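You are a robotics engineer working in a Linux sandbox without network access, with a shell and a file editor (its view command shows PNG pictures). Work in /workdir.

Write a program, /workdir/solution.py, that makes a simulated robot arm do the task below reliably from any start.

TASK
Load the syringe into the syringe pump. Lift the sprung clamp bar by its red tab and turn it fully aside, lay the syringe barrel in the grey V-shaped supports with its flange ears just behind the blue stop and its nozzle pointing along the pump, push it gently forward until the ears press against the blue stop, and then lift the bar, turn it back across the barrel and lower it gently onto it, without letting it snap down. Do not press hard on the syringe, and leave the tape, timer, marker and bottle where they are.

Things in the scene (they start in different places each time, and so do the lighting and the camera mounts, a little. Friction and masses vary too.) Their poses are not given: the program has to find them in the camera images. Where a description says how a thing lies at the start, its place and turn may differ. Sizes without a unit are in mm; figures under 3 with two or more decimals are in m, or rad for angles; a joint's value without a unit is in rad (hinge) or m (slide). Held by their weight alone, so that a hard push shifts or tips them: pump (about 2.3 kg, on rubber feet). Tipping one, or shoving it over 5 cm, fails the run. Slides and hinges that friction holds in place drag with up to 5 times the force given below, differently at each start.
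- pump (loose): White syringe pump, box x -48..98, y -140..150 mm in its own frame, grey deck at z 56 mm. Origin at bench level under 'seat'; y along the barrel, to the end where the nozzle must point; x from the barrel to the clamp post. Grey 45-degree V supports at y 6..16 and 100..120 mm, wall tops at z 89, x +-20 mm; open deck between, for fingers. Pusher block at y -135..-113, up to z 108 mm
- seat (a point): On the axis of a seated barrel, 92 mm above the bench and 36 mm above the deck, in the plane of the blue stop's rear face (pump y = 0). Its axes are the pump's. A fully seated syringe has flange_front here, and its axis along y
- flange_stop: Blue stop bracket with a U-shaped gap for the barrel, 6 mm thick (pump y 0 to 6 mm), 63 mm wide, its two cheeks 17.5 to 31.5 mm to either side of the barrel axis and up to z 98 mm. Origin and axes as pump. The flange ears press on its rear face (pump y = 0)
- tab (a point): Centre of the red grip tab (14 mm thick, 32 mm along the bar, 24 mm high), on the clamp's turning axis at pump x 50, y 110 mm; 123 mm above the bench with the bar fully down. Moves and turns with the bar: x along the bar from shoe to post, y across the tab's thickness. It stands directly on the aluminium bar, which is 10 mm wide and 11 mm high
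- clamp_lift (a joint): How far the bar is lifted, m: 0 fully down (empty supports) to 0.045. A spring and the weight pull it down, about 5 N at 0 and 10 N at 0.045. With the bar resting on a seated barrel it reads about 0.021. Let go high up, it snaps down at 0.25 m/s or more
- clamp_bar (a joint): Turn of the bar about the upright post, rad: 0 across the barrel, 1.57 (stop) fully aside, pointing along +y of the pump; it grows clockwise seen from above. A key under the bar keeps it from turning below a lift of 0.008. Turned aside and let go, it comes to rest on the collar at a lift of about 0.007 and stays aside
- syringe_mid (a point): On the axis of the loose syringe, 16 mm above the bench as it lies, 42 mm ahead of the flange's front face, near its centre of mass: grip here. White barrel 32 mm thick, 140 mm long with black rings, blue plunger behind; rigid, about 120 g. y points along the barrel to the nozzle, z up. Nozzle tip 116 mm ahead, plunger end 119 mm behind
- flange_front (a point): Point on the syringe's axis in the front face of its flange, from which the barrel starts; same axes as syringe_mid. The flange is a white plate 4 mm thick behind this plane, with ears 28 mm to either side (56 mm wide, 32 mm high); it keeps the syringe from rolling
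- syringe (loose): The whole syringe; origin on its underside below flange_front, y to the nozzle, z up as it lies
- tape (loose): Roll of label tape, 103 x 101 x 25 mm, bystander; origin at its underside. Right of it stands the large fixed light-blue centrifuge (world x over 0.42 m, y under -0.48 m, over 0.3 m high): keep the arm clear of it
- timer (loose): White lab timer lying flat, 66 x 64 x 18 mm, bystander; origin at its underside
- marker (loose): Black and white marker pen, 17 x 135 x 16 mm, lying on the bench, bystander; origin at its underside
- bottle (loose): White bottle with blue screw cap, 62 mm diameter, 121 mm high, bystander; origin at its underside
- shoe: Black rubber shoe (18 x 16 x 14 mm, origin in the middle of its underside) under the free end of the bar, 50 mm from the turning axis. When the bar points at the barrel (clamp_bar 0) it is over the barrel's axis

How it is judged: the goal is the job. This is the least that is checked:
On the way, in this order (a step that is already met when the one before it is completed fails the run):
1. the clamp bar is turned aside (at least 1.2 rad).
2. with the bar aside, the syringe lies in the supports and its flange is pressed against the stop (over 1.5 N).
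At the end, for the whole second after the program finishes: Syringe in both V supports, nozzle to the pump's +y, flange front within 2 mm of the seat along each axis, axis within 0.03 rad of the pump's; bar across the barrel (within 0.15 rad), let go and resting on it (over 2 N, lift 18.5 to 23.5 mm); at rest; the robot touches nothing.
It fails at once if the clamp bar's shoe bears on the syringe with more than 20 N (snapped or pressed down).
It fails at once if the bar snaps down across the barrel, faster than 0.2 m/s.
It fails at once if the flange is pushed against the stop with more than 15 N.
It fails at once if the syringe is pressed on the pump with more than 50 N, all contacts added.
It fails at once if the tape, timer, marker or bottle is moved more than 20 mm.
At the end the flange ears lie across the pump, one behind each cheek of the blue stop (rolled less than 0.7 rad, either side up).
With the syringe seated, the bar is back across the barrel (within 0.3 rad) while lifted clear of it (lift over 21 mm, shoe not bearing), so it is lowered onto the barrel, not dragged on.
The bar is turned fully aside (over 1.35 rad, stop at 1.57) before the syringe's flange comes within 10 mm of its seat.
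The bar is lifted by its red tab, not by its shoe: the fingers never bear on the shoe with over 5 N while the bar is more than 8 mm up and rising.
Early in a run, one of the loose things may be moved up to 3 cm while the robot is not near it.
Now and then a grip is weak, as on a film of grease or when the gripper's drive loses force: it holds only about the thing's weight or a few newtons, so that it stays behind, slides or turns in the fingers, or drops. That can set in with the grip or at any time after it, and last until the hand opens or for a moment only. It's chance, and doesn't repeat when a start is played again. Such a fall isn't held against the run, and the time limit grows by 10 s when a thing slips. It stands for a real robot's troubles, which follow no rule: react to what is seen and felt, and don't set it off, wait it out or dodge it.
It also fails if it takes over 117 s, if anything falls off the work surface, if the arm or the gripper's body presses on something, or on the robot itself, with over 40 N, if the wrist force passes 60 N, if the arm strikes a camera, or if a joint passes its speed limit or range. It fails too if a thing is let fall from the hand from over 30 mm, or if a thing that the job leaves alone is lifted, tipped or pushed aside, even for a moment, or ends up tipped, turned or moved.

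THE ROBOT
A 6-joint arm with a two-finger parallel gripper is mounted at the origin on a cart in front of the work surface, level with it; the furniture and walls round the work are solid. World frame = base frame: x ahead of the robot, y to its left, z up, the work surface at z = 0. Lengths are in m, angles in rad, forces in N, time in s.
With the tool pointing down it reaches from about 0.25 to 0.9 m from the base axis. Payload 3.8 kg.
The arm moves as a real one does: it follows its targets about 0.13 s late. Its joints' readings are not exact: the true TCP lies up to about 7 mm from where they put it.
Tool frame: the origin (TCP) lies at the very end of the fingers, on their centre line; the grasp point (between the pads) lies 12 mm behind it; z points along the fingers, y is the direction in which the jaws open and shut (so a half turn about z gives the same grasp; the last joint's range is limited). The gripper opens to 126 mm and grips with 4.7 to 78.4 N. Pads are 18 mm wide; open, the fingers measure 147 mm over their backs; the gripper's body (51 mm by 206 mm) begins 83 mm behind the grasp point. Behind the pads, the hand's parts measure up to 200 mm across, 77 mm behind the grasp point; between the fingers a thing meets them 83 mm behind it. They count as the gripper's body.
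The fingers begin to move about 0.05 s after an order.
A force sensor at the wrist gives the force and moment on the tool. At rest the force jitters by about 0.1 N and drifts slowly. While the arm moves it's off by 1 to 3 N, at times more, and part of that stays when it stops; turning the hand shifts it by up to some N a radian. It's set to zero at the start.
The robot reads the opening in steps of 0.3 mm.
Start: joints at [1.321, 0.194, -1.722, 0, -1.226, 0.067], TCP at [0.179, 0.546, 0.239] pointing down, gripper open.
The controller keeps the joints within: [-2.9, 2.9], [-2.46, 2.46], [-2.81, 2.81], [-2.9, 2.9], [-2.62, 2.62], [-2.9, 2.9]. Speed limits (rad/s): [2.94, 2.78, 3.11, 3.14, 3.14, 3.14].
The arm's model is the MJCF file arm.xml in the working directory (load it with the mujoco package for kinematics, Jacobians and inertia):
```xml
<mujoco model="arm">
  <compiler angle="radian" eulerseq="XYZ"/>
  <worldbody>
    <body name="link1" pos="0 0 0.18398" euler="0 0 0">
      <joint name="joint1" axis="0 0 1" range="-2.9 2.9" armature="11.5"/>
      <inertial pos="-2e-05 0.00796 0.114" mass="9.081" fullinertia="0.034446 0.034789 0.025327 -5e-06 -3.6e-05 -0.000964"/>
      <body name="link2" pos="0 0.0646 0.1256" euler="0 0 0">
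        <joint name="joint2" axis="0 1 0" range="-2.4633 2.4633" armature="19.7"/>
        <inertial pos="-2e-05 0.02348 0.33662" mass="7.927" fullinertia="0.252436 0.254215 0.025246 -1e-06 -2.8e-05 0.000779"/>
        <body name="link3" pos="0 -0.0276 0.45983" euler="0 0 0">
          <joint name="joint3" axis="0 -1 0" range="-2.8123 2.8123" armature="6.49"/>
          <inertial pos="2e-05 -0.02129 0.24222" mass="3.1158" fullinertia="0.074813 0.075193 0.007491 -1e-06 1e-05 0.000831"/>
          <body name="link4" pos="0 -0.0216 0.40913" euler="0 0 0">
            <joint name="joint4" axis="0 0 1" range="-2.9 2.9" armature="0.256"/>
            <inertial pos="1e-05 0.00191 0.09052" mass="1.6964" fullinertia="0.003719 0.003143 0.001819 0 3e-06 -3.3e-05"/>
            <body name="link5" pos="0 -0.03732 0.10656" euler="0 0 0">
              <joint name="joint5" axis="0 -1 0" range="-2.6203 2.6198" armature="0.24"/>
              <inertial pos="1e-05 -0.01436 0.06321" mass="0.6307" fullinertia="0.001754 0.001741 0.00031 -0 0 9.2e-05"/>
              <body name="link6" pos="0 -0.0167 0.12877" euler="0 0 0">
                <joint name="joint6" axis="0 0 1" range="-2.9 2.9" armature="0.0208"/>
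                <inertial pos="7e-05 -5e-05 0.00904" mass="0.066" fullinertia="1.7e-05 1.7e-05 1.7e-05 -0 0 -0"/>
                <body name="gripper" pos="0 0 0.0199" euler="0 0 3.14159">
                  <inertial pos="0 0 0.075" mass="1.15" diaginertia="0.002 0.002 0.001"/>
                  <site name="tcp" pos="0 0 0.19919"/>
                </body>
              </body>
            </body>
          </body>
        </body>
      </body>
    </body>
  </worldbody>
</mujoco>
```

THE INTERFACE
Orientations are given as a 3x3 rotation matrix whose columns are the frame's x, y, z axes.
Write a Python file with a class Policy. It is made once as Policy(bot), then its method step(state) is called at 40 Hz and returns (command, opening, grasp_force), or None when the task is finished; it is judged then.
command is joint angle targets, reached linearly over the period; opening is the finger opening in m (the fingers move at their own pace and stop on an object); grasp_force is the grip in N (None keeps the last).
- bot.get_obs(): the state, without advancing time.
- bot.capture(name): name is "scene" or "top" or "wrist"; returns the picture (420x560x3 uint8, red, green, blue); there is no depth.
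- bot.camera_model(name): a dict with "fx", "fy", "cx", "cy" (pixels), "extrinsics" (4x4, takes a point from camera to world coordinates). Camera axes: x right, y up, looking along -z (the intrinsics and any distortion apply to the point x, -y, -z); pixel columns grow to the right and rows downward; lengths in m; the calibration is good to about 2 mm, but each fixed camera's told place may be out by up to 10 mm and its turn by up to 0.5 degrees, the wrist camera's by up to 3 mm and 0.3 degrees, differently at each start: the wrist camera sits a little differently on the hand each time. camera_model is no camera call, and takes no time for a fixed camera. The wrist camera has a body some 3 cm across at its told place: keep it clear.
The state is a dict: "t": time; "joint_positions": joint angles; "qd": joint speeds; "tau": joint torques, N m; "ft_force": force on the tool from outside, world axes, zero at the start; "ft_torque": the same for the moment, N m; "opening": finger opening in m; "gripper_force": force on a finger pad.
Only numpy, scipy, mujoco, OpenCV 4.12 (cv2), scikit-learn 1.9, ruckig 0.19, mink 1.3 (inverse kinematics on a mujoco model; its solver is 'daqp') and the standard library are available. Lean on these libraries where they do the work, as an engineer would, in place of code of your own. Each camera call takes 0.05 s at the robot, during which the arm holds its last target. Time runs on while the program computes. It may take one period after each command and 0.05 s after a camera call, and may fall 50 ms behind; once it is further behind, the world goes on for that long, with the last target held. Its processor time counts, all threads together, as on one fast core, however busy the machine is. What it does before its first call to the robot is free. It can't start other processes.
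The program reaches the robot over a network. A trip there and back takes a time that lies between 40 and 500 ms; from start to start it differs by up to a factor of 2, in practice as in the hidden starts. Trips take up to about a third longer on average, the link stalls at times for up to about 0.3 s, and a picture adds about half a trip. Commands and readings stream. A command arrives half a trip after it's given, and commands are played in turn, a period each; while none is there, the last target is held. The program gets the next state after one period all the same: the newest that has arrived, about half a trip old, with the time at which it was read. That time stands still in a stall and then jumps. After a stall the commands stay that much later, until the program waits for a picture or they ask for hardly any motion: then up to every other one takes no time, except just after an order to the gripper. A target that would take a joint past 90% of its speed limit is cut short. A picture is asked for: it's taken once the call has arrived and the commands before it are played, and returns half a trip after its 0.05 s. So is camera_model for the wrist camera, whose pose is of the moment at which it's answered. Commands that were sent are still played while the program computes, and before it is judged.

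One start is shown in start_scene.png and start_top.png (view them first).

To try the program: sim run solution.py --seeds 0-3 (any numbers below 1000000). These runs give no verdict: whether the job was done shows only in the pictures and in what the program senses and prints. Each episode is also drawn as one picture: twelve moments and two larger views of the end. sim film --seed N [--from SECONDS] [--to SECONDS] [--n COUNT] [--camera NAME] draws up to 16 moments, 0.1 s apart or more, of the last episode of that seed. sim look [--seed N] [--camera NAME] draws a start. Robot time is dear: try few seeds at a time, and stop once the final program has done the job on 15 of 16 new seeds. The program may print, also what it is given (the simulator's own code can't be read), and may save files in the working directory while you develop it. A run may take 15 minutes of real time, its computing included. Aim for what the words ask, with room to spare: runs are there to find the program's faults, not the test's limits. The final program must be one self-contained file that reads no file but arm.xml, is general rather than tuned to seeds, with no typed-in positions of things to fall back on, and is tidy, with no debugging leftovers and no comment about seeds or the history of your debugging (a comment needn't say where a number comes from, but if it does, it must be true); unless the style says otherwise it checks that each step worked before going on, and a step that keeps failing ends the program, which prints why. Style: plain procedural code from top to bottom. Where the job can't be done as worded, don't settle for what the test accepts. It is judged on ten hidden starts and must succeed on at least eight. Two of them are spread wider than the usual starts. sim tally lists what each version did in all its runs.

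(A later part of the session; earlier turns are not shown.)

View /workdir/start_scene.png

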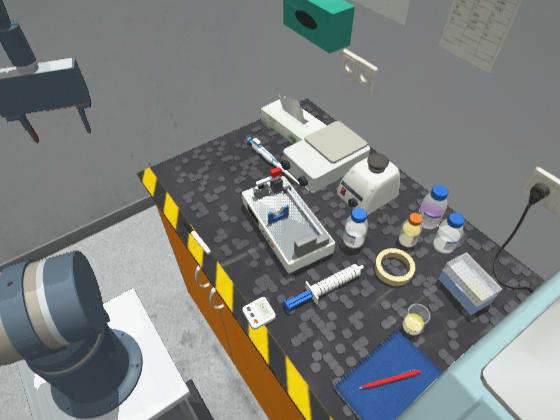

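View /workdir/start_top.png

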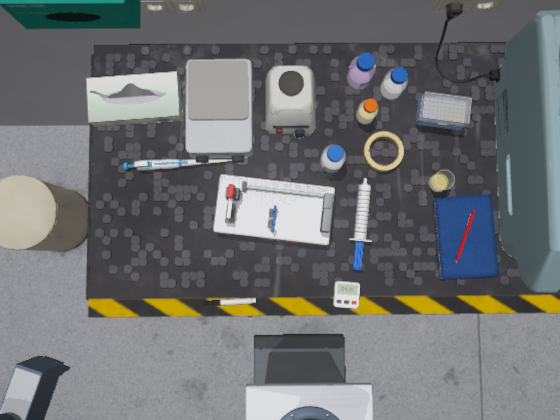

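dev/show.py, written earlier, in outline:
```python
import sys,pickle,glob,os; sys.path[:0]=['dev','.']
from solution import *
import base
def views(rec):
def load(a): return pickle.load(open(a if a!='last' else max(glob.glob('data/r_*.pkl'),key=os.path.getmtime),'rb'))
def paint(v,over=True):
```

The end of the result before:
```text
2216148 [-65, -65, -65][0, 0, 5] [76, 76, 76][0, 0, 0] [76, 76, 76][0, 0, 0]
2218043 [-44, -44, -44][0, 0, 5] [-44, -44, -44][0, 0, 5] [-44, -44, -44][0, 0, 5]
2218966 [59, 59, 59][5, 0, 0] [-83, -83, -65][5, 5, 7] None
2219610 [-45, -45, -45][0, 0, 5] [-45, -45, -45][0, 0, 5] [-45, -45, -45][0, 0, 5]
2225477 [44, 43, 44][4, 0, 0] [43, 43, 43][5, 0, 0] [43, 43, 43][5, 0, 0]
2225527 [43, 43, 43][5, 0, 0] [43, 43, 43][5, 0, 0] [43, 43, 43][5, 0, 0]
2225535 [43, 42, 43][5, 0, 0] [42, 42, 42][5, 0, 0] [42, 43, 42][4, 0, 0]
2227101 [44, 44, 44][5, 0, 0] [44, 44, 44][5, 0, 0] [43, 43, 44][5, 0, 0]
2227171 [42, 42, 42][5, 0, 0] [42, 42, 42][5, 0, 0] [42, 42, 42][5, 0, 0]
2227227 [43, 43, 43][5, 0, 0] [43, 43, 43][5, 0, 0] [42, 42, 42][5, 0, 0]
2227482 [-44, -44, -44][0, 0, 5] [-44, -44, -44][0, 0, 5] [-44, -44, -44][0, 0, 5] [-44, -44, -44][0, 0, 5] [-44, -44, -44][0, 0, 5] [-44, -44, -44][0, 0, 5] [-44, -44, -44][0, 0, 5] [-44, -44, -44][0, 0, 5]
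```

```bash
cd /workdir && cat > dev/inj.tmpl <<'E'

_P0=Policy
class Policy:
    """Fault injection: opens the fingers for a moment, once."""
    def __init__(s,bot): s.p=_P0(bot); s.commands=s.p.commands; s.n=0
    def step(s,st):
        c=s.p.step(st)
        g=s.commands; names=[]; fr={}
        while g is not None and g.gi_frame is not None: names.append(g.gi_code.co_name); fr[g.gi_code.co_name]=g.gi_frame.f_locals; g=g.gi_yieldfrom
        if c is not None and (s.n or (COND)):
            s.n+=1
            if s.n==DELAY: print('   INJECT at',st['t'])
            if DELAY<=s.n<DELAY+12: c=(c[0],OPEN,c[2])
        return c
E
mk(){ sed "s/COND/$2/; s/DELAY/$3/g; s/OPEN/$4/" dev/inj.tmpl > dev/inj_$1.py; cat solution.py dev/inj_$1.py dev/rec.py > dev/t_$1.py; }
mk a "'lay_in_supports' in names" 25 0.038
mk b "'lay_in_supports' in names and 'check_hold' in names" 5 0.038
mk c "'swing_bar' in names and 'cut_short' in fr['swing_bar']" 40 0.02
sim run dev/t_a.py --seeds 2; sim run dev/t_b.py --seeds 3;  sim run dev/t_c.py --seeds 36
```

```text
seed 2: ran (83.96 s, 1.97 s of it while the program computed)
  peaks (forces smoothed over 0.04 s; joint_speed as a share of its limit): {'wrist_N': 11.81, 'joint_speed': 0.66}
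  printed:
       pump [ 523.3  252.2    5.1 -157.2    0.     0.     0.     0.9] 156 166
      2.8 s  find pump: done
       tab [ 0.5 -0.4  1.8] 145
       tab [ 0.   0.  -0.1] 57
       gripped [-0.3 -3.3  0.8]
       tab [ 0.   0.  -0.3] 58
       tab [ 0.  0. -0.] 57
       lag 0.7 16 [0.1 0.1] [ 3.  2. -6.]
       rested -2.3 -3.3 [ 4.7  4.  -2.4]
       pump [ 523.4  252.3    4.1 -156.2    0.     0.     8.2 1581.3] 130 175
     18.0 s  open bar: done
       search 2.99
       search 2.92
       syringe [ 594.3 -117.8   22.  3106.     0.     0. ] 133 482 424 696.0
       grasp 0.044 [44, 48, 43, 48, 42, 54, 42] 1.72
       syringe [ 594.  -118.9  187.9 3106.9    0.    -1.2] 265 540 585 900.0
       held [  43.1   -0.1    8.6 1572.     0.3   -0. ] [-0.1  0.9 -2.4  1.2  0.3 -0. ]
       INJECT at 29.325
     30.0 s  load syringe: the syringe slipped out of the fingers
       search 2.97
       search 2.95
       syringe [ 503.3   14.6   19.9 2809.2    0.     0. ] 132 483 429 700.0
       grasp 0.044 [111, 111, 111, 111, 105, 111, 93] 1.21
       syringe [ 502.9   13.3  189.7 2809.3    0.     0.1] 268 541 620 932.0
       held [  42.9   -0.     9.8 1570.5   -1.    -0. ] [-0.   1.1 -1.2 -0.3 -1.  -0. ]
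       syringe [ 461.5  295.6  189.4 -156.7    0.    -0.3] 267 531 642 922.0
       held [  42.7   -0.1    9.4 1569.9   -0.9   -0. ] [-0.   0.2 -0.5 -0.6  0.1  0. ]
       pump [ 523.3  253.4    3.1 -156.9    0.     0.     8.9 1573.6] 134 179
       syringe [ 521.8  246.8  118.8 -154.9    0.     1. ] 265 507 623 910.0
       held [  42.5   -0.2    8.9 1571.2    0.2   -0. ] [-0.1  0.2 -0.4  1.4  1.1 -0. ]
       landed True 0.1 [ 1.5 -0.8  2.4]
       syringe [ 522.4  245.2   97.6 -156.6    0.     0. ] 185 769 720 1064.0
       pump [ 523.5  252.4    2.6 -157.6    0.     0.    10.2 1581.7] 130 82
       in seat [ 0.1 -7.3  3.   1.   0.   0. ]
     53.7 s  load syringe: done
       pressed 3.6 [ 0.6 -0.1 -0.1]
       syringe [ 523.6  252.8   97.7 -156.     0.     0. ] 185 797 748 1131.0
       pump [ 523.4  252.5    2.7 -157.5    0.     0.    10.1 1581.5] 130 46
       in seat [0.1 0.4 3.  1.6 0.  0. ]
     65.9 s  press home: done
       tab [1.  0.7 0.2] 143
       tab [ 0.   0.  -0.2] 59
       gripped [ 1.9 -0.9 -0.4]
       tab [0.  0.  0.5] 57
       tab [0.  0.  0.6] 57
       lag 0.8 41 [-0.6 -0.6] [ 3.4  5.  -7.3]
       rested -2.4 -4.0 [ 2.8  4.4 -4.1]
       syringe [ 524.   253.7   96.7 -161.9    0.     0. ] 153 617 622 755.5
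       pump [ 523.6  253.3    4.  -160.8    0.     0.    22.7   -1.7] 167 50
       in seat [ 0.4  0.5  0.7 -1.2  0.   0. ]
     82.4 s  close bar: done
    The syringe is loaded and clamped.
    saved data/r_2229128.pkl
seed 2 drawn, picture: /workdir/pics/film_16_2.png
1 run
seed 3: ran (110.89 s, 11.47 s of it while the program computed)
  peaks (forces smoothed over 0.04 s; joint_speed as a share of its limit): {'wrist_N': 17.7, 'joint_speed': 0.6}
  printed:
       pump [515.9 185.6   5.5  40.8   0.    0.    0.   -0.2] 156 175
      3.1 s  find pump: done
       tab [ 1.1 -0.7  2. ] 145
       tab [ 0.   0.  -1.5] 43
       gripped [ 0.7 -9.6  2. ]
       tab [ 0.   0.  -1.8] 56
       tab [ 0.   0.  -0.8] 61
       lag 0.0 61 [0.3 0.3] [ 5.6  4.2 -6.3]
       rested -2.3 -3.2 [ 3.3  1.9 -2.5]
       pump [ 516.1  185.9    4.4   39.4    0.     0.     7.6 1577.4] 131 178
     20.0 s  open bar: done
       search 2.99
       search 2.96
       syringe [ 559.3 -164.3   20.6  983.6    0.     0. ] 131 522 469 737.0
       grasp 0.044 [44, 43, 46, 43, 49, 43, 49] -0.41
       syringe [ 558.6 -164.3  188.9  983.7    0.     0.3] 273 575 684 985.0
       held [  43.5   -0.1    9.6 1571.1   -1.     0. ] [-0.1  0.5 -1.4  0.3 -1.   0. ]
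       INJECT at 31.7
     32.6 s  load syringe: the syringe slipped out of the fingers
       search 3.0
       search 2.67
       syringe [396.4 183.   33.8 277.1 -93.   -0. ] 215 572 569 818.0
       syringe [  423.4    88.1    38.3 -2867.    -55.9     0. ] 115 0 0 0.0
       syringe [396.4 183.5  36.3 271.  107.8   0. ] 205 210 612 273.3984375
       syringe [  423.     89.3    42.1 -2868.8     0.      0. ] 104 0 0 3.0
       syringe [ 395.9  184.    28.1  282.  -229.6    0. ] 174 220 487 240.125
       syringe [  423.3    88.1    37.8 -2867.2   -59.1     0. ] 115 0 0 -1.0
       search 2.58
       syringe [400.  171.4  43.3 273.1  58.6   0. ] 132 207 628 223.875
       syringe [  423.4    88.2    38.6 -2867.    -56.5     0. ] 116 0 0 0.0
       syringe [396.8 183.9  52.2 265.3 241.7   0. ] 195 165 626 105.64453125
       syringe [  424.9    85.3    56.1 -2856.2   207.8     0. ] 102 1 0 47.0
       syringe [ 396.3  183.2   32.9  281.  -237.4   -0. ] 207 216 500 281.875
       syringe [  423.4    88.1    38.4 -2867.    -56.3     0. ] 116 0 0 0.0
       search 2.3
       syringe [393.6 196.2  59.1 270.8   0.    0. ] 118 164 542 102.125
       syringe [  423.5    87.5    43.3 -2869.2     0.      0. ] 100 0 0 -1.0
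       syringe [398.5 183.1  76.6 250.5 344.4   0. ] 134 140 624 48.125
       syringe [  424.7    85.1    56.4 -2859.4   221.4     0. ] 103 1 0 47.0
       syringe [396.4 183.   33.8 277.  -93.2  -0. ] 214 572 569 818.0
       syringe [  423.4    88.1    39.  -2867.5   -59.6     0. ] 116 0 0 0.0
       search 2.05
       syringe [395.  193.8  78.9 272.1 138.7   0. ] 59 128 531 15.0
       syringe [  425.1    83.7    51.6 -2861.6   111.2     0. ] 103 1 0 48.0
       syringe [397.2 179.9  83.5 288.3 325.6   0. ] 100 170 636 73.3046875
       syringe [  424.4    87.2    64.3 -2855.7   344.5     0. ] 99 2 0 -13.0
       syringe [396.4 183.   34.1 277.2 -96.1   0. ] 214 572 569 815.0
       syringe [  423.5    87.3    42.6 -2869.6     0.      0. ] 98 0 0 -2.0
       grasp 0.044 [77, 67, 86, 56, 93, 44, 99] -1.9
       syringe [396.3 183.2 193.2 275.2 -89.4   0.1] 421 578 707 1073.0
       held [  43.6    0.     9.3 1568.6    3.9    0.2] [ 0.   0.4 -1.7 -2.2  3.9  0.2]
       landed False -5.0 [-0.2 -3.  -0.4]
     58.8 s  load syringe: the syringe lay askew, so it is laid flat on the bench first
       search 2.97
       syringe [ 559.4 -164.1   35.1  985.6  -99.3    0. ] 219 518 496 746.375
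       syringe [  639.6  -217.7    43.9 -2167.8     0.      0. ] 109 5 6 14.125
       syringe [ 573.1 -173.4   41.1  979.7  369.5    0. ] 103 176 619 140.83203125
       syringe [  643.6  -220.     47.7 -2158.4   130.2    -0. ] 109 2 6 56.0
       syringe [ 558.  -163.8   27.4  996.7 -235.6   -0. ] 173 182 410 203.625
       syringe [  642.4  -220.3    33.9 -2176.2  -129.1     0. ] 110 6 6 60.0
       search 2.86
       syringe [ 559.  -163.6   39.2  979.7   79.2    0. ] 214 212 528 223.078125
       syringe [  641.2  -218.6    42.3 -2164.2     0.      0. ] 104 5 6 68.0
       syringe [ 559.  -163.2   53.5  977.9  242.8    0. ] 195 167 569 150.5546875
       syringe [  643.9  -219.9    54.  -2155.2   229.     -0. ] 102 0 7 51.0
       syringe [ 559.2 -164.1   34.   995.1 -249.7   -0. ] 216 201 423 274.484375
       syringe [  641.7  -219.6    36.6 -2173.4   -90.4     0. ] 114 5 6 65.0
       search 2.61
       syringe [ 554.5 -159.9   54.5  983.8    0.    -0. ] 142 191 539 75.78125
       syringe [  639.7  -217.5    45.9 -2165.8     0.      0. ] 109 5 6 65.375
       syringe [ 560.5 -164.2   81.2  993.6  274.4    0. ] 124 98 582 -33.09765625
       syringe [  642.9  -219.1    56.7 -2154.    273.5    -0. ] 104 2 7 50.0
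       syringe [ 559.4 -164.1   35.1  985.6  -99.3   -0. ] 219 518 496 746.375
       syringe [  640.2  -218.1    43.5 -2166.9     0.      0. ] 106 5 6 62.5
       search 2.46
       syringe [ 552.7 -155.3   82.5  964.2  154.4    0. ] 73 112 455 -11.05078125
       syringe [  646.1  -221.2    58.2 -2157.8   190.8     0. ] 102 0 3 44.0
       syringe [ 556.  -155.   108.3  954.1  293.1    0. ] 99 114 439 43.6953125
       syringe [  644.4  -220.1    59.  -2155.1   273.4    -0. ] 101 0 4 44.0
       syringe [ 559.5 -164.1   35.8  985.7 -104.1   -0. ] 216 518 496 744.375
       syringe [  642.   -219.2    45.2 -2166.      0.      0. ] 101 1 6 63.0
       grasp 0.044 [51, 51, 53, 51, 53, 48, 54] -0.4
     67.7 s  load syringe: the syringe slipped out of the fingers
       search 2.93
       syringe [ 555.6 -163.8   34.1  988.9  -97.3   -0. ] 216 489 469 733.0
       syringe [  637.7  -218.1    42.4 -2160.7     0.     -0. ] 103 4 7 8.0
       syringe [ 553.1 -161.4   46.2  967.8  339.4    0. ] 151 178 600 94.0
       syringe [  636.8  -217.7    43.5 -2164.9     0.     -0. ] 104 5 7 10.0
       syringe [ 552.3 -162.7   17.9  996.6 -207.9   -0. ] 153 179 376 204.296875
       syringe [  638.1  -218.9    20.7 -2165.5  -323.5     0. ] 100 5 1 -11.0
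       search 2.86
       syringe [ 555.  -163.6   38.2  989.1   96.7    0. ] 211 214 551 248.74609375
       syringe [  636.8  -217.5    44.3 -2162.6     0.      0. ] 104 4 7 10.0
       syringe [ 555.3 -162.7   52.3  976.1  239.8    0. ] 194 184 601 135.375
       syringe [  637.6  -217.8    51.3 -2157.8   128.2    -0. ] 115 4 9 2.0
       syringe [ 555.4 -163.8   32.4  998.1 -243.    -0. ] 208 193 394 303.15625
       syringe [  639.1  -219.2    37.8 -2162.1   -62.4     0. ] 109 6 6 5.0
       search 2.67
       syringe [ 536.9 -150.8   60.4  996.7   61.8   -0. ] 101 171 486 150.046875
       syringe [  637.9  -218.1    48.6 -2161.     71.4     0. ] 114 4 7 4.0
       syringe [ 558.6 -162.5   79.3  962.   296.1    0. ] 119 146 608 69.40234375
       syringe [  637.5  -217.6    50.8 -2154.4   143.6    -0. ] 116 5 7 3.0
       syringe [ 555.6 -163.8   34.2  988.9  -98.    -0. ] 216 489 469 733.0
       syringe [  636.8  -217.5    44.4 -2162.6     0.      0. ] 104 4 7 10.0
       search 2.46
       syringe [ 540.5 -150.8   82.6  971.2  208.3    0. ] 32 132 459 26.9453125
       syringe [  641.9  -220.3    52.4 -2152.5   163.7     0. ] 104 0 7 45.0
       syringe [ 552.5 -155.   105.5  964.   275.6    0. ] 96 140 489 21.875
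       syringe [  636.9  -216.5    60.7 -2147.4   272.7    -0. ] 113 4 9 -1.0
       syringe [ 555.6 -163.8   34.4  989.3  -99.7    0. ] 215 488 469 735.0
       syringe [  644.   -222.4    56.6 -2167.    129.4     0. ] 97 0 2 41.0
       grasp 0.044 [55, 55, 57, 53, 57, 49, 57] -0.4
       syringe [ 555.9 -163.6  194.5  990.6 -142.     0.3] 437 570 678 1073.0
       held [  44.2    0.    10.3 1571.3  -42.3   -0.1] [  0.   -0.2  -0.7   0.5 -42.3  -0.1]
       landed False -4.8 [ 0.7 -2.   0.1]
     88.2 s  load syringe: the syringe lay askew, so it is laid flat on the bench first
       search 2.95
       syringe [ 559.4 -163.9   35.1  984.3 -101.5   -0. ] 218 491 482 712.5
       syringe [  639.8  -217.7    44.7 -2167.4     0.      0. ] 107 4 8 11.0
       syringe [ 572.8 -173.1   42.3  979.2  371.9    0. ] 108 161 592 114.84765625
       syringe [  641.2  -218.6    44.3 -2164.7     0.     -0. ] 102 5 8 66.0
       syringe [ 558.4 -163.5   28.2  989.  -239.1   -0. ] 177 189 401 187.21875
       syringe [  642.9  -220.2    35.2 -2170.6  -122.9     0. ] 109 5 5 60.0
       search 2.85
       syringe [ 559.  -163.5   39.3  978.1   79.6   -0. ] 214 186 518 206.59375
       syringe [  639.5  -217.5    45.5 -2167.9     0.      0. ] 108 4 8 12.0
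       syringe [ 559.  -162.8   54.2  971.6  238.6    0. ] 196 140 537 146.98828125
       syringe [  643.6  -219.9    49.8 -2158.3   158.8    -0. ] 104 1 8 53.0
       syringe [ 559.2 -164.    33.8  993.5 -253.5   -0. ] 211 193 409 267.53515625
       syringe [  642.3  -219.6    37.4 -2168.1   -87.8     0. ] 112 6 5 64.0
       search 2.79
       syringe [ 554.8 -159.7   53.9  977.3    0.     0. ] 142 164 513 27.1171875
       syringe [  639.   -217.1    47.3 -2168.4     0.      0. ] 110 4 8 14.0
       syringe [ 560.3 -164.1   81.1  992.8  288.     0. ] 116 88 554 -50.34375
       syringe [  640.6  -217.5    57.4 -2157.    199.2    -0. ] 115 2 9 60.0
       syringe [ 559.4 -163.9   35.1  983.9 -101.5   -0. ] 218 490 482 711.75
       syringe [  639.6  -217.6    44.7 -2168.7     0.      0. ] 109 4 8 12.0
       search 2.48
       syringe [ 552.4 -155.    82.   961.   134.4    0. ] 71 104 441 -24.578125
       syringe [  645.   -220.6    53.2 -2157.9   157.8    -0. ] 105 0 7 47.0
       syringe [ 555.9 -155.   108.   954.5  286.9    0. ] 97 121 420 45.75
       syringe [  644.8  -220.3    59.8 -2154.6   257.9    -0. ] 99 0 4 44.0
       syringe [ 559.5 -163.9   35.5  984.1 -104.3   -0. ] 216 494 482 711.75
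       syringe [  641.2  -218.6    44.4 -2164.8     0.      0. ] 102 5 8 66.0
       grasp 0.044 [52, 52, 53, 52, 53, 48, 54] -0.4
       syringe [ 559.2 -164.3  193.5  982.7  -99.4    0.4] 425 575 673 1062.0
       held [  43.8    0.     9.3 1569.6    1.9    0.1] [ 0.   0.2 -1.7 -1.2  1.9  0.1]
       landed False -4.9 [ 0.8 -1.5 -1.3]
    109.3 s  load syringe: the syringe lay askew, so it is laid flat on the bench first
    Giving up: 'load syringe' failed 5 times, for the reasons above.
    saved data/r_2230238.pkl
seed 3 drawn, picture: /workdir/pics/film_17_3.png
1 run
seed 36: ran (90.36 s, 1.57 s of it while the program computed)
  peaks (forces smoothed over 0.04 s; joint_speed as a share of its limit): {'wrist_N': 11.18, 'joint_speed': 0.71}
  printed:
       pump [505.4 115.4   4.9 -28.2   0.    0.    0.    0. ] 155 171
      3.2 s  find pump: done
       tab [-8.3  4.1  1.5] 40
       pump [488.9 134.6   4.2 -33.4   0.    0.    1.1  -6.7] 151 168
      7.2 s  open bar: the tab is no longer where it was seen
       tab [1.7 0.4 1.6] 144
       tab [ 0.   0.  -0.6] 58
       gripped [-0.1 -2.4  0.4]
       tab [ 0.   0.  -0.2] 57
       INJECT at 14.5583
       tab [  0.    0.  -18.5] 62
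       pump [489.2 134.6   4.4 -30.3   0.    0.    7.7 800. ] 111 176
     18.8 s  open bar: the bar is turned only 0.80 rad: its tab slipped
       tab [-0.2  0.7  0.7] 141
       tab [ 0.  0. -0.] 58
       gripped [ 0.2  0.3 -0.5]
       tab [0.  0.  0.3] 59
       tab [ 0.   0.  -0.6] 58
       lag 0.6 62 [0.9 1. ] [ 4.7  5.1 -6.2]
       rested -2.8 -4.0 [ 3.3  2.8 -2.5]
       pump [ 490.   135.7    4.1  -35.4    0.     0.     7.3 1575.3] 129 174
     35.3 s  open bar: done
       search 2.99
       search 2.99
       syringe [  516.6  -113.4    21.3 -1587.8     0.      0. ] 88 516 457 677.0
       grasp 0.044 [9, 16, 1, 22, -7, 27, -16] 0.1
       syringe [  516.6  -113.3   188.  -1585.3     0.      0.5] 0 1141 1324 1302.0
       held [  -43.7    -0.      8.7 -1568.2     1.2    -0. ] [ 0.   0.3 -2.3  2.6  1.2 -0. ]
       syringe [420.4  91.1 189.4 -36.9   0.   -1.1] 0 1162 1363 1345.0
       held [  -43.8     0.      8.7 -1569.7     0.9    -0. ] [-0.1 -0.  -0.  -1.5 -0.3 -0. ]
       pump [ 490.3  136.2    3.5  -37.     0.     0.     9.  1563. ] 182 66
       syringe [490.1 129.  119.9 -34.6   0.    1.1] 0 1174 1325 1334.0
       held [  -43.7    -0.1     8.8 -1567.5     1.8    -0. ] [ 0.1  0.1  0.   2.2  0.9 -0. ]
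       landed True 1.9 [-0.  -0.5  2.5]
       syringe [490.2 129.5  96.5 -36.3   0.    0. ] 184 814 774 1101.0
       pump [ 490.5  136.4    3.1  -35.6    0.     0.     8.8 1574.7] 130 85
       in seat [-0.1 -6.8  1.4 -0.7  0.   0. ]
     58.5 s  load syringe: done
       pressed 7.9 [ 0.5 -0.2  0.1]
       syringe [490.4 136.5  96.2 -35.9   0.    0. ] 184 799 746 1135.0
       pump [ 490.4  136.     2.8  -35.3    0.     0.     8.7 1572.9] 130 48
       in seat [-0.1  0.5  1.4 -0.5  0.   0. ]
     71.2 s  press home: done
       tab [0.4 0.7 1.7] 144
       tab [0.  0.  1.4] 58
       gripped [ 1.5 -2.2 -0.3]
       tab [0.  0.  1.2] 56
       tab [0.  0.  2.2] 56
       lag 0.6 60 [0.6 0.5] [ 4.2  3.5 -7.7]
       rested -2.4 -3.6 [-0.4  4.4 -4.4]
       syringe [491.6 137.7  96.6 -35.5   0.    0. ] 154 584 574 692.75
       pump [491.3 137.3   3.5 -33.7   0.    0.   22.7  -8.2] 168 51
       in seat [ 0.3  0.4  1.1 -1.8  0.   0. ]
     88.7 s  close bar: done
    The syringe is loaded and clamped.
    saved data/r_2231073.pkl
seed 36 drawn, picture: /workdir/pics/film_18_36.png
1 run
```

```bash
cd /workdir && python dev/show.py data/r_2230238.pkl 10,11,12,13,14,15,16,17,18,19,20,21
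```

View /workdir/m.png

```text
Traceback (most recent call last):
  File "/workdir/dev/show.py", line 30, in <module>
    if len(sys.argv)>2 and sys.argv[2]!='all': V=[V[int(i)] for i in sys.argv[2].split(',')]
                                                  ~^^^^^^^^
IndexError: list index out of range
```

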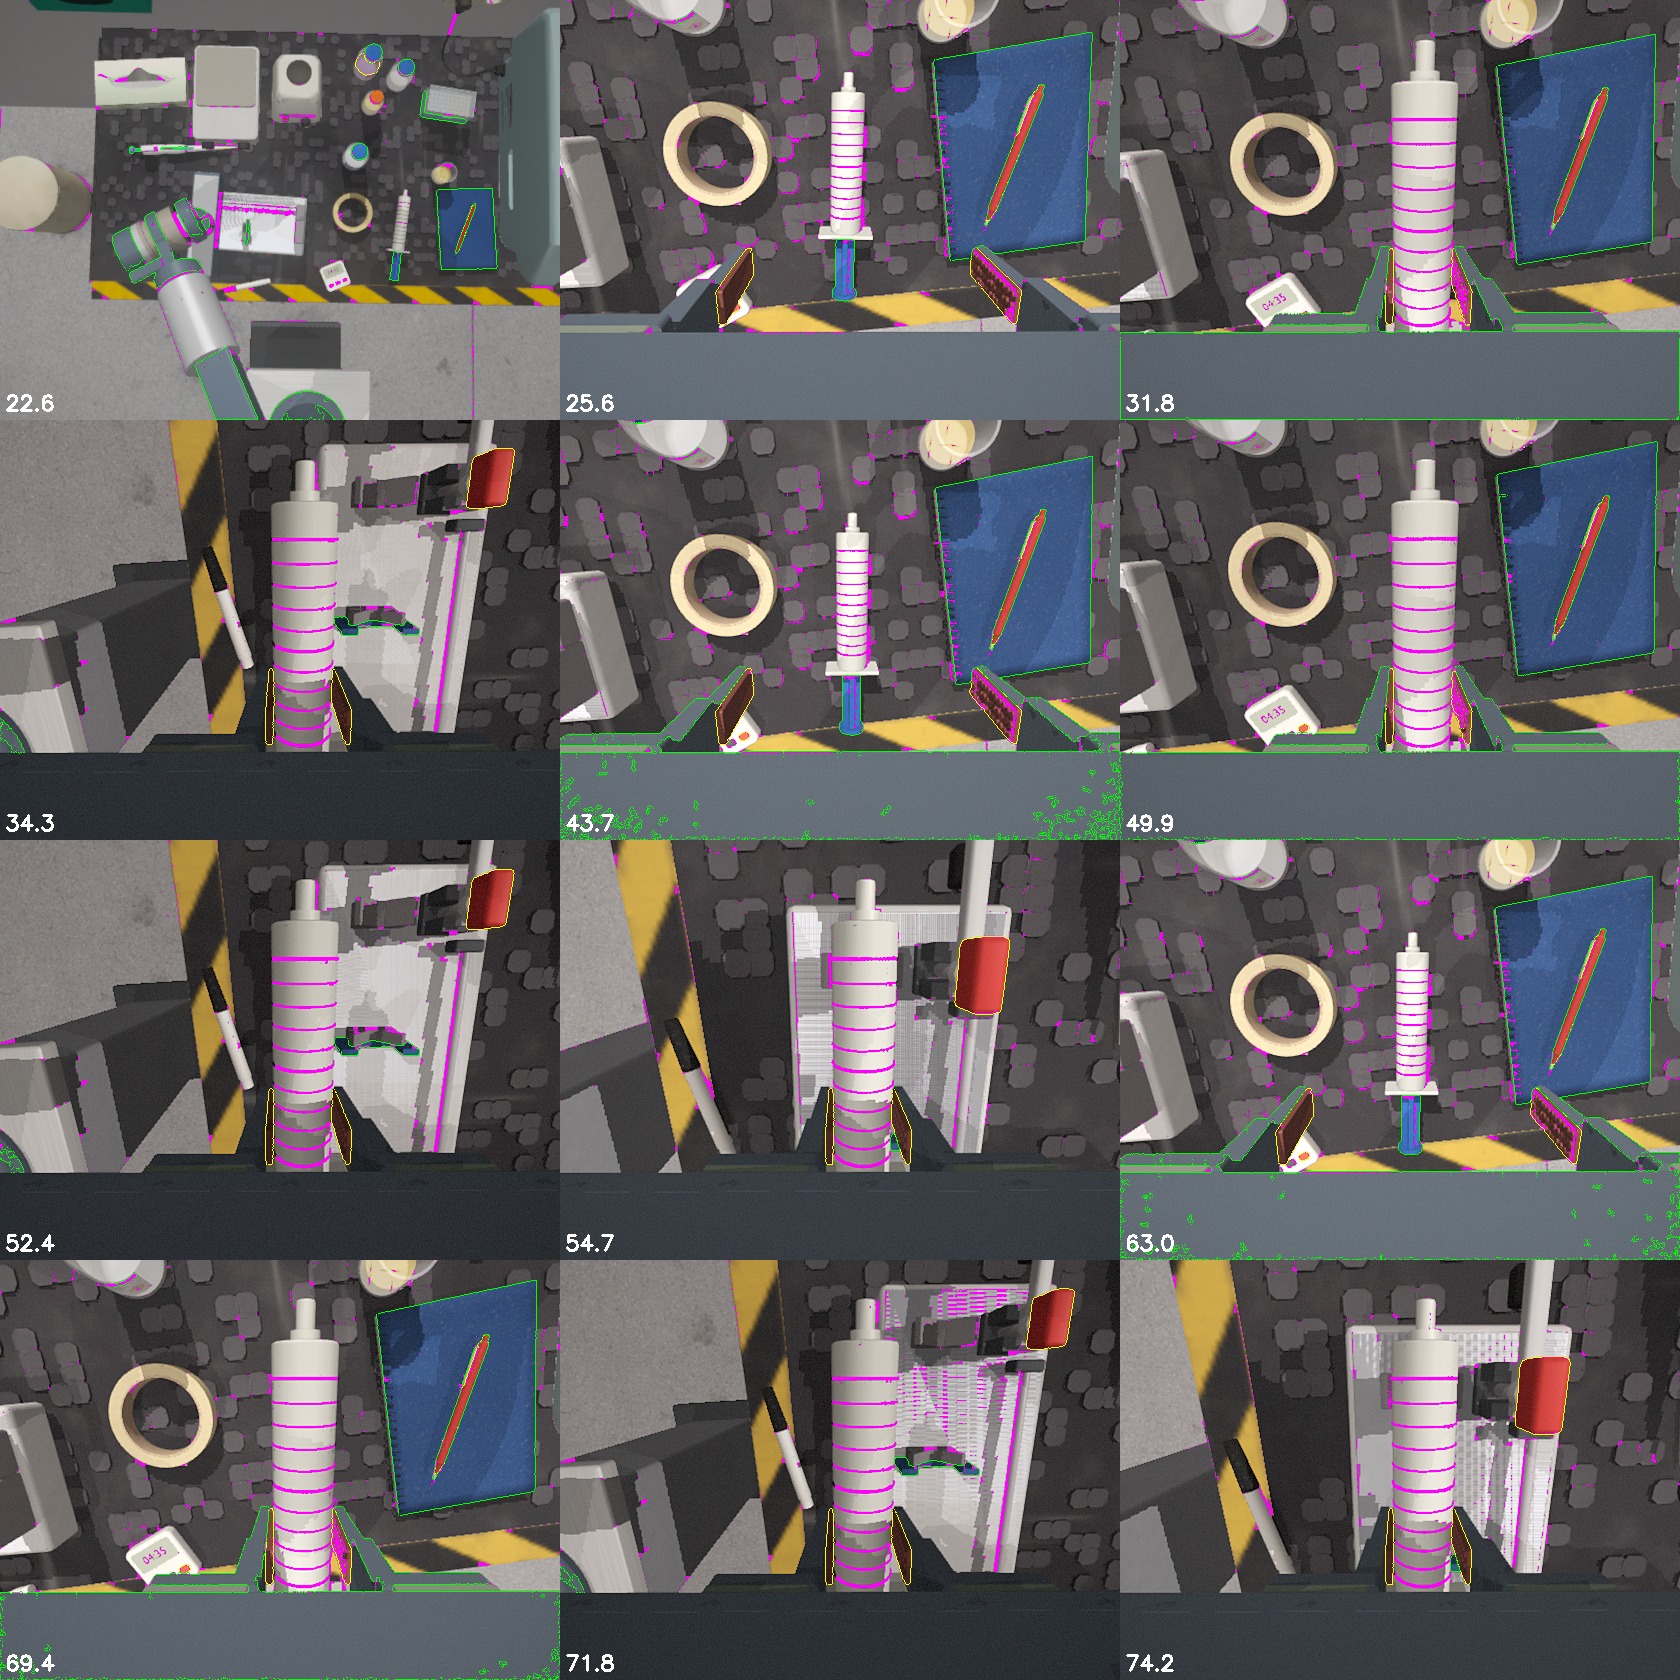

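```bash
cd /workdir && python dev/show.py data/r_2230238.pkl 10,11,12,13,14,15,16,17,18
```

View /workdir/m.png

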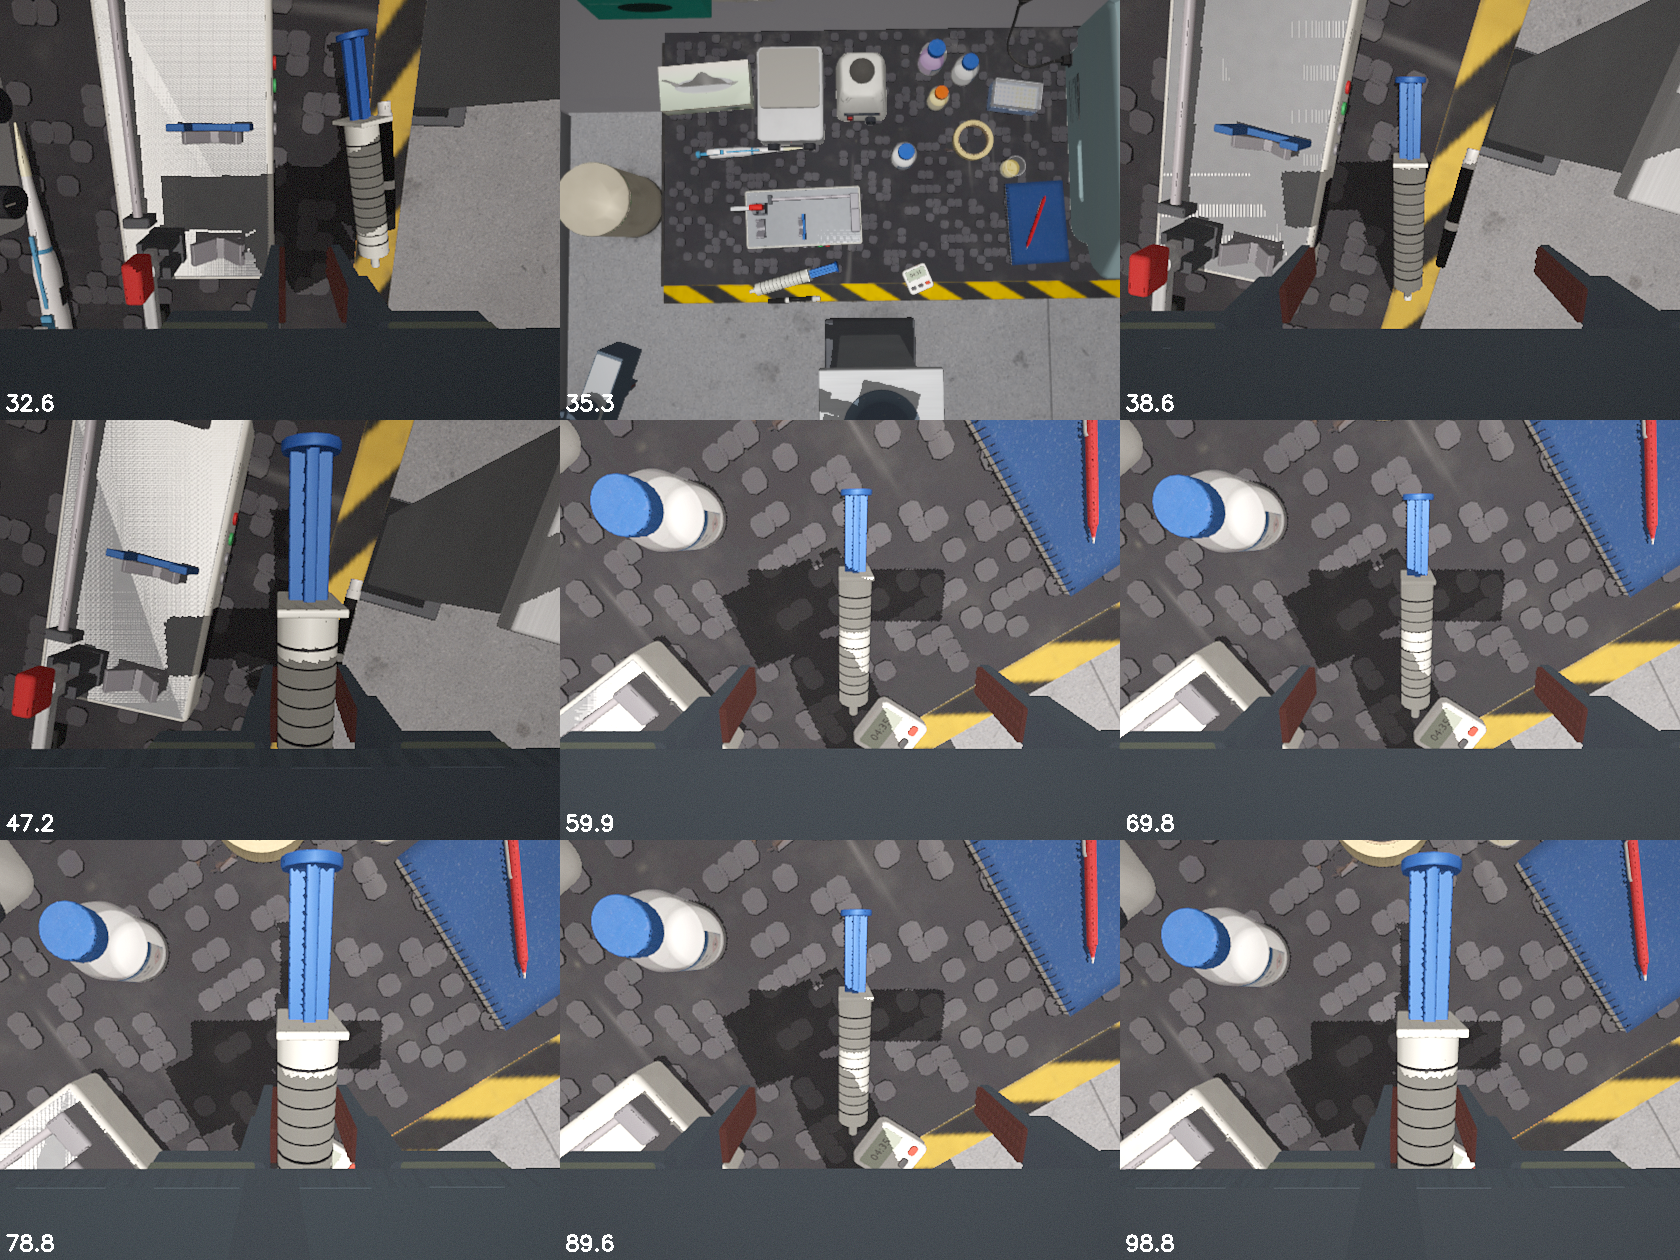

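```bash
cd /workdir && cat > dev/dist.py <<'E'
import sys,io,contextlib,glob; sys.path.insert(0,'dev')
from show import *
np.set_printoptions(precision=0,suppress=True)
for f in sorted(glob.glob('data/r_22[123]*.pkl')):
    V=views(load(f)); T=[v for v in V if v.hand is None]
    with contextlib.redirect_stdout(io.StringIO()):
        a,b=[search_syringe(v,0.016) for v in T[:2]]
        w=next(v for v in V if v.hand is not None and v.t>T[1].t); c=measure_syringe(w,0.004)
        p0=search_pump(T[0]); w0=V[1]; p1=fit_pump(w0,np.r_[search_pump(w0),0,0],(0,0.02))
    mid=lambda s: apply(frame(s),[0,.04,0])[:2]*1000
    d=cv2.absdiff(T[0].im,T[1].im).max(2)
    print(f[-11:-4],'syr top1-top0',mid(b)-mid(a),'wrist-top1',mid(c)-mid(b),'pump wrist-top0',(p1-p0)[:2]*1000, 't',round(w0.t,1),round(T[1].t,1))
E
python dev/dist.py
```

```text
Traceback (most recent call last):
  File "/workdir/dev/dist.py", line 12, in <module>
    print(f[-11:-4],'syr top1-top0',mid(b)-mid(a),'wrist-top1',mid(c)-mid(b),'pump wrist-top0',(p1-p0)[:2]*1000, 't',round(w0.t,1),round(T[1].t,1))
                                                                                                ~~^~~
ValueError: operands could not be broadcast together with shapes (8,) (6,)
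```

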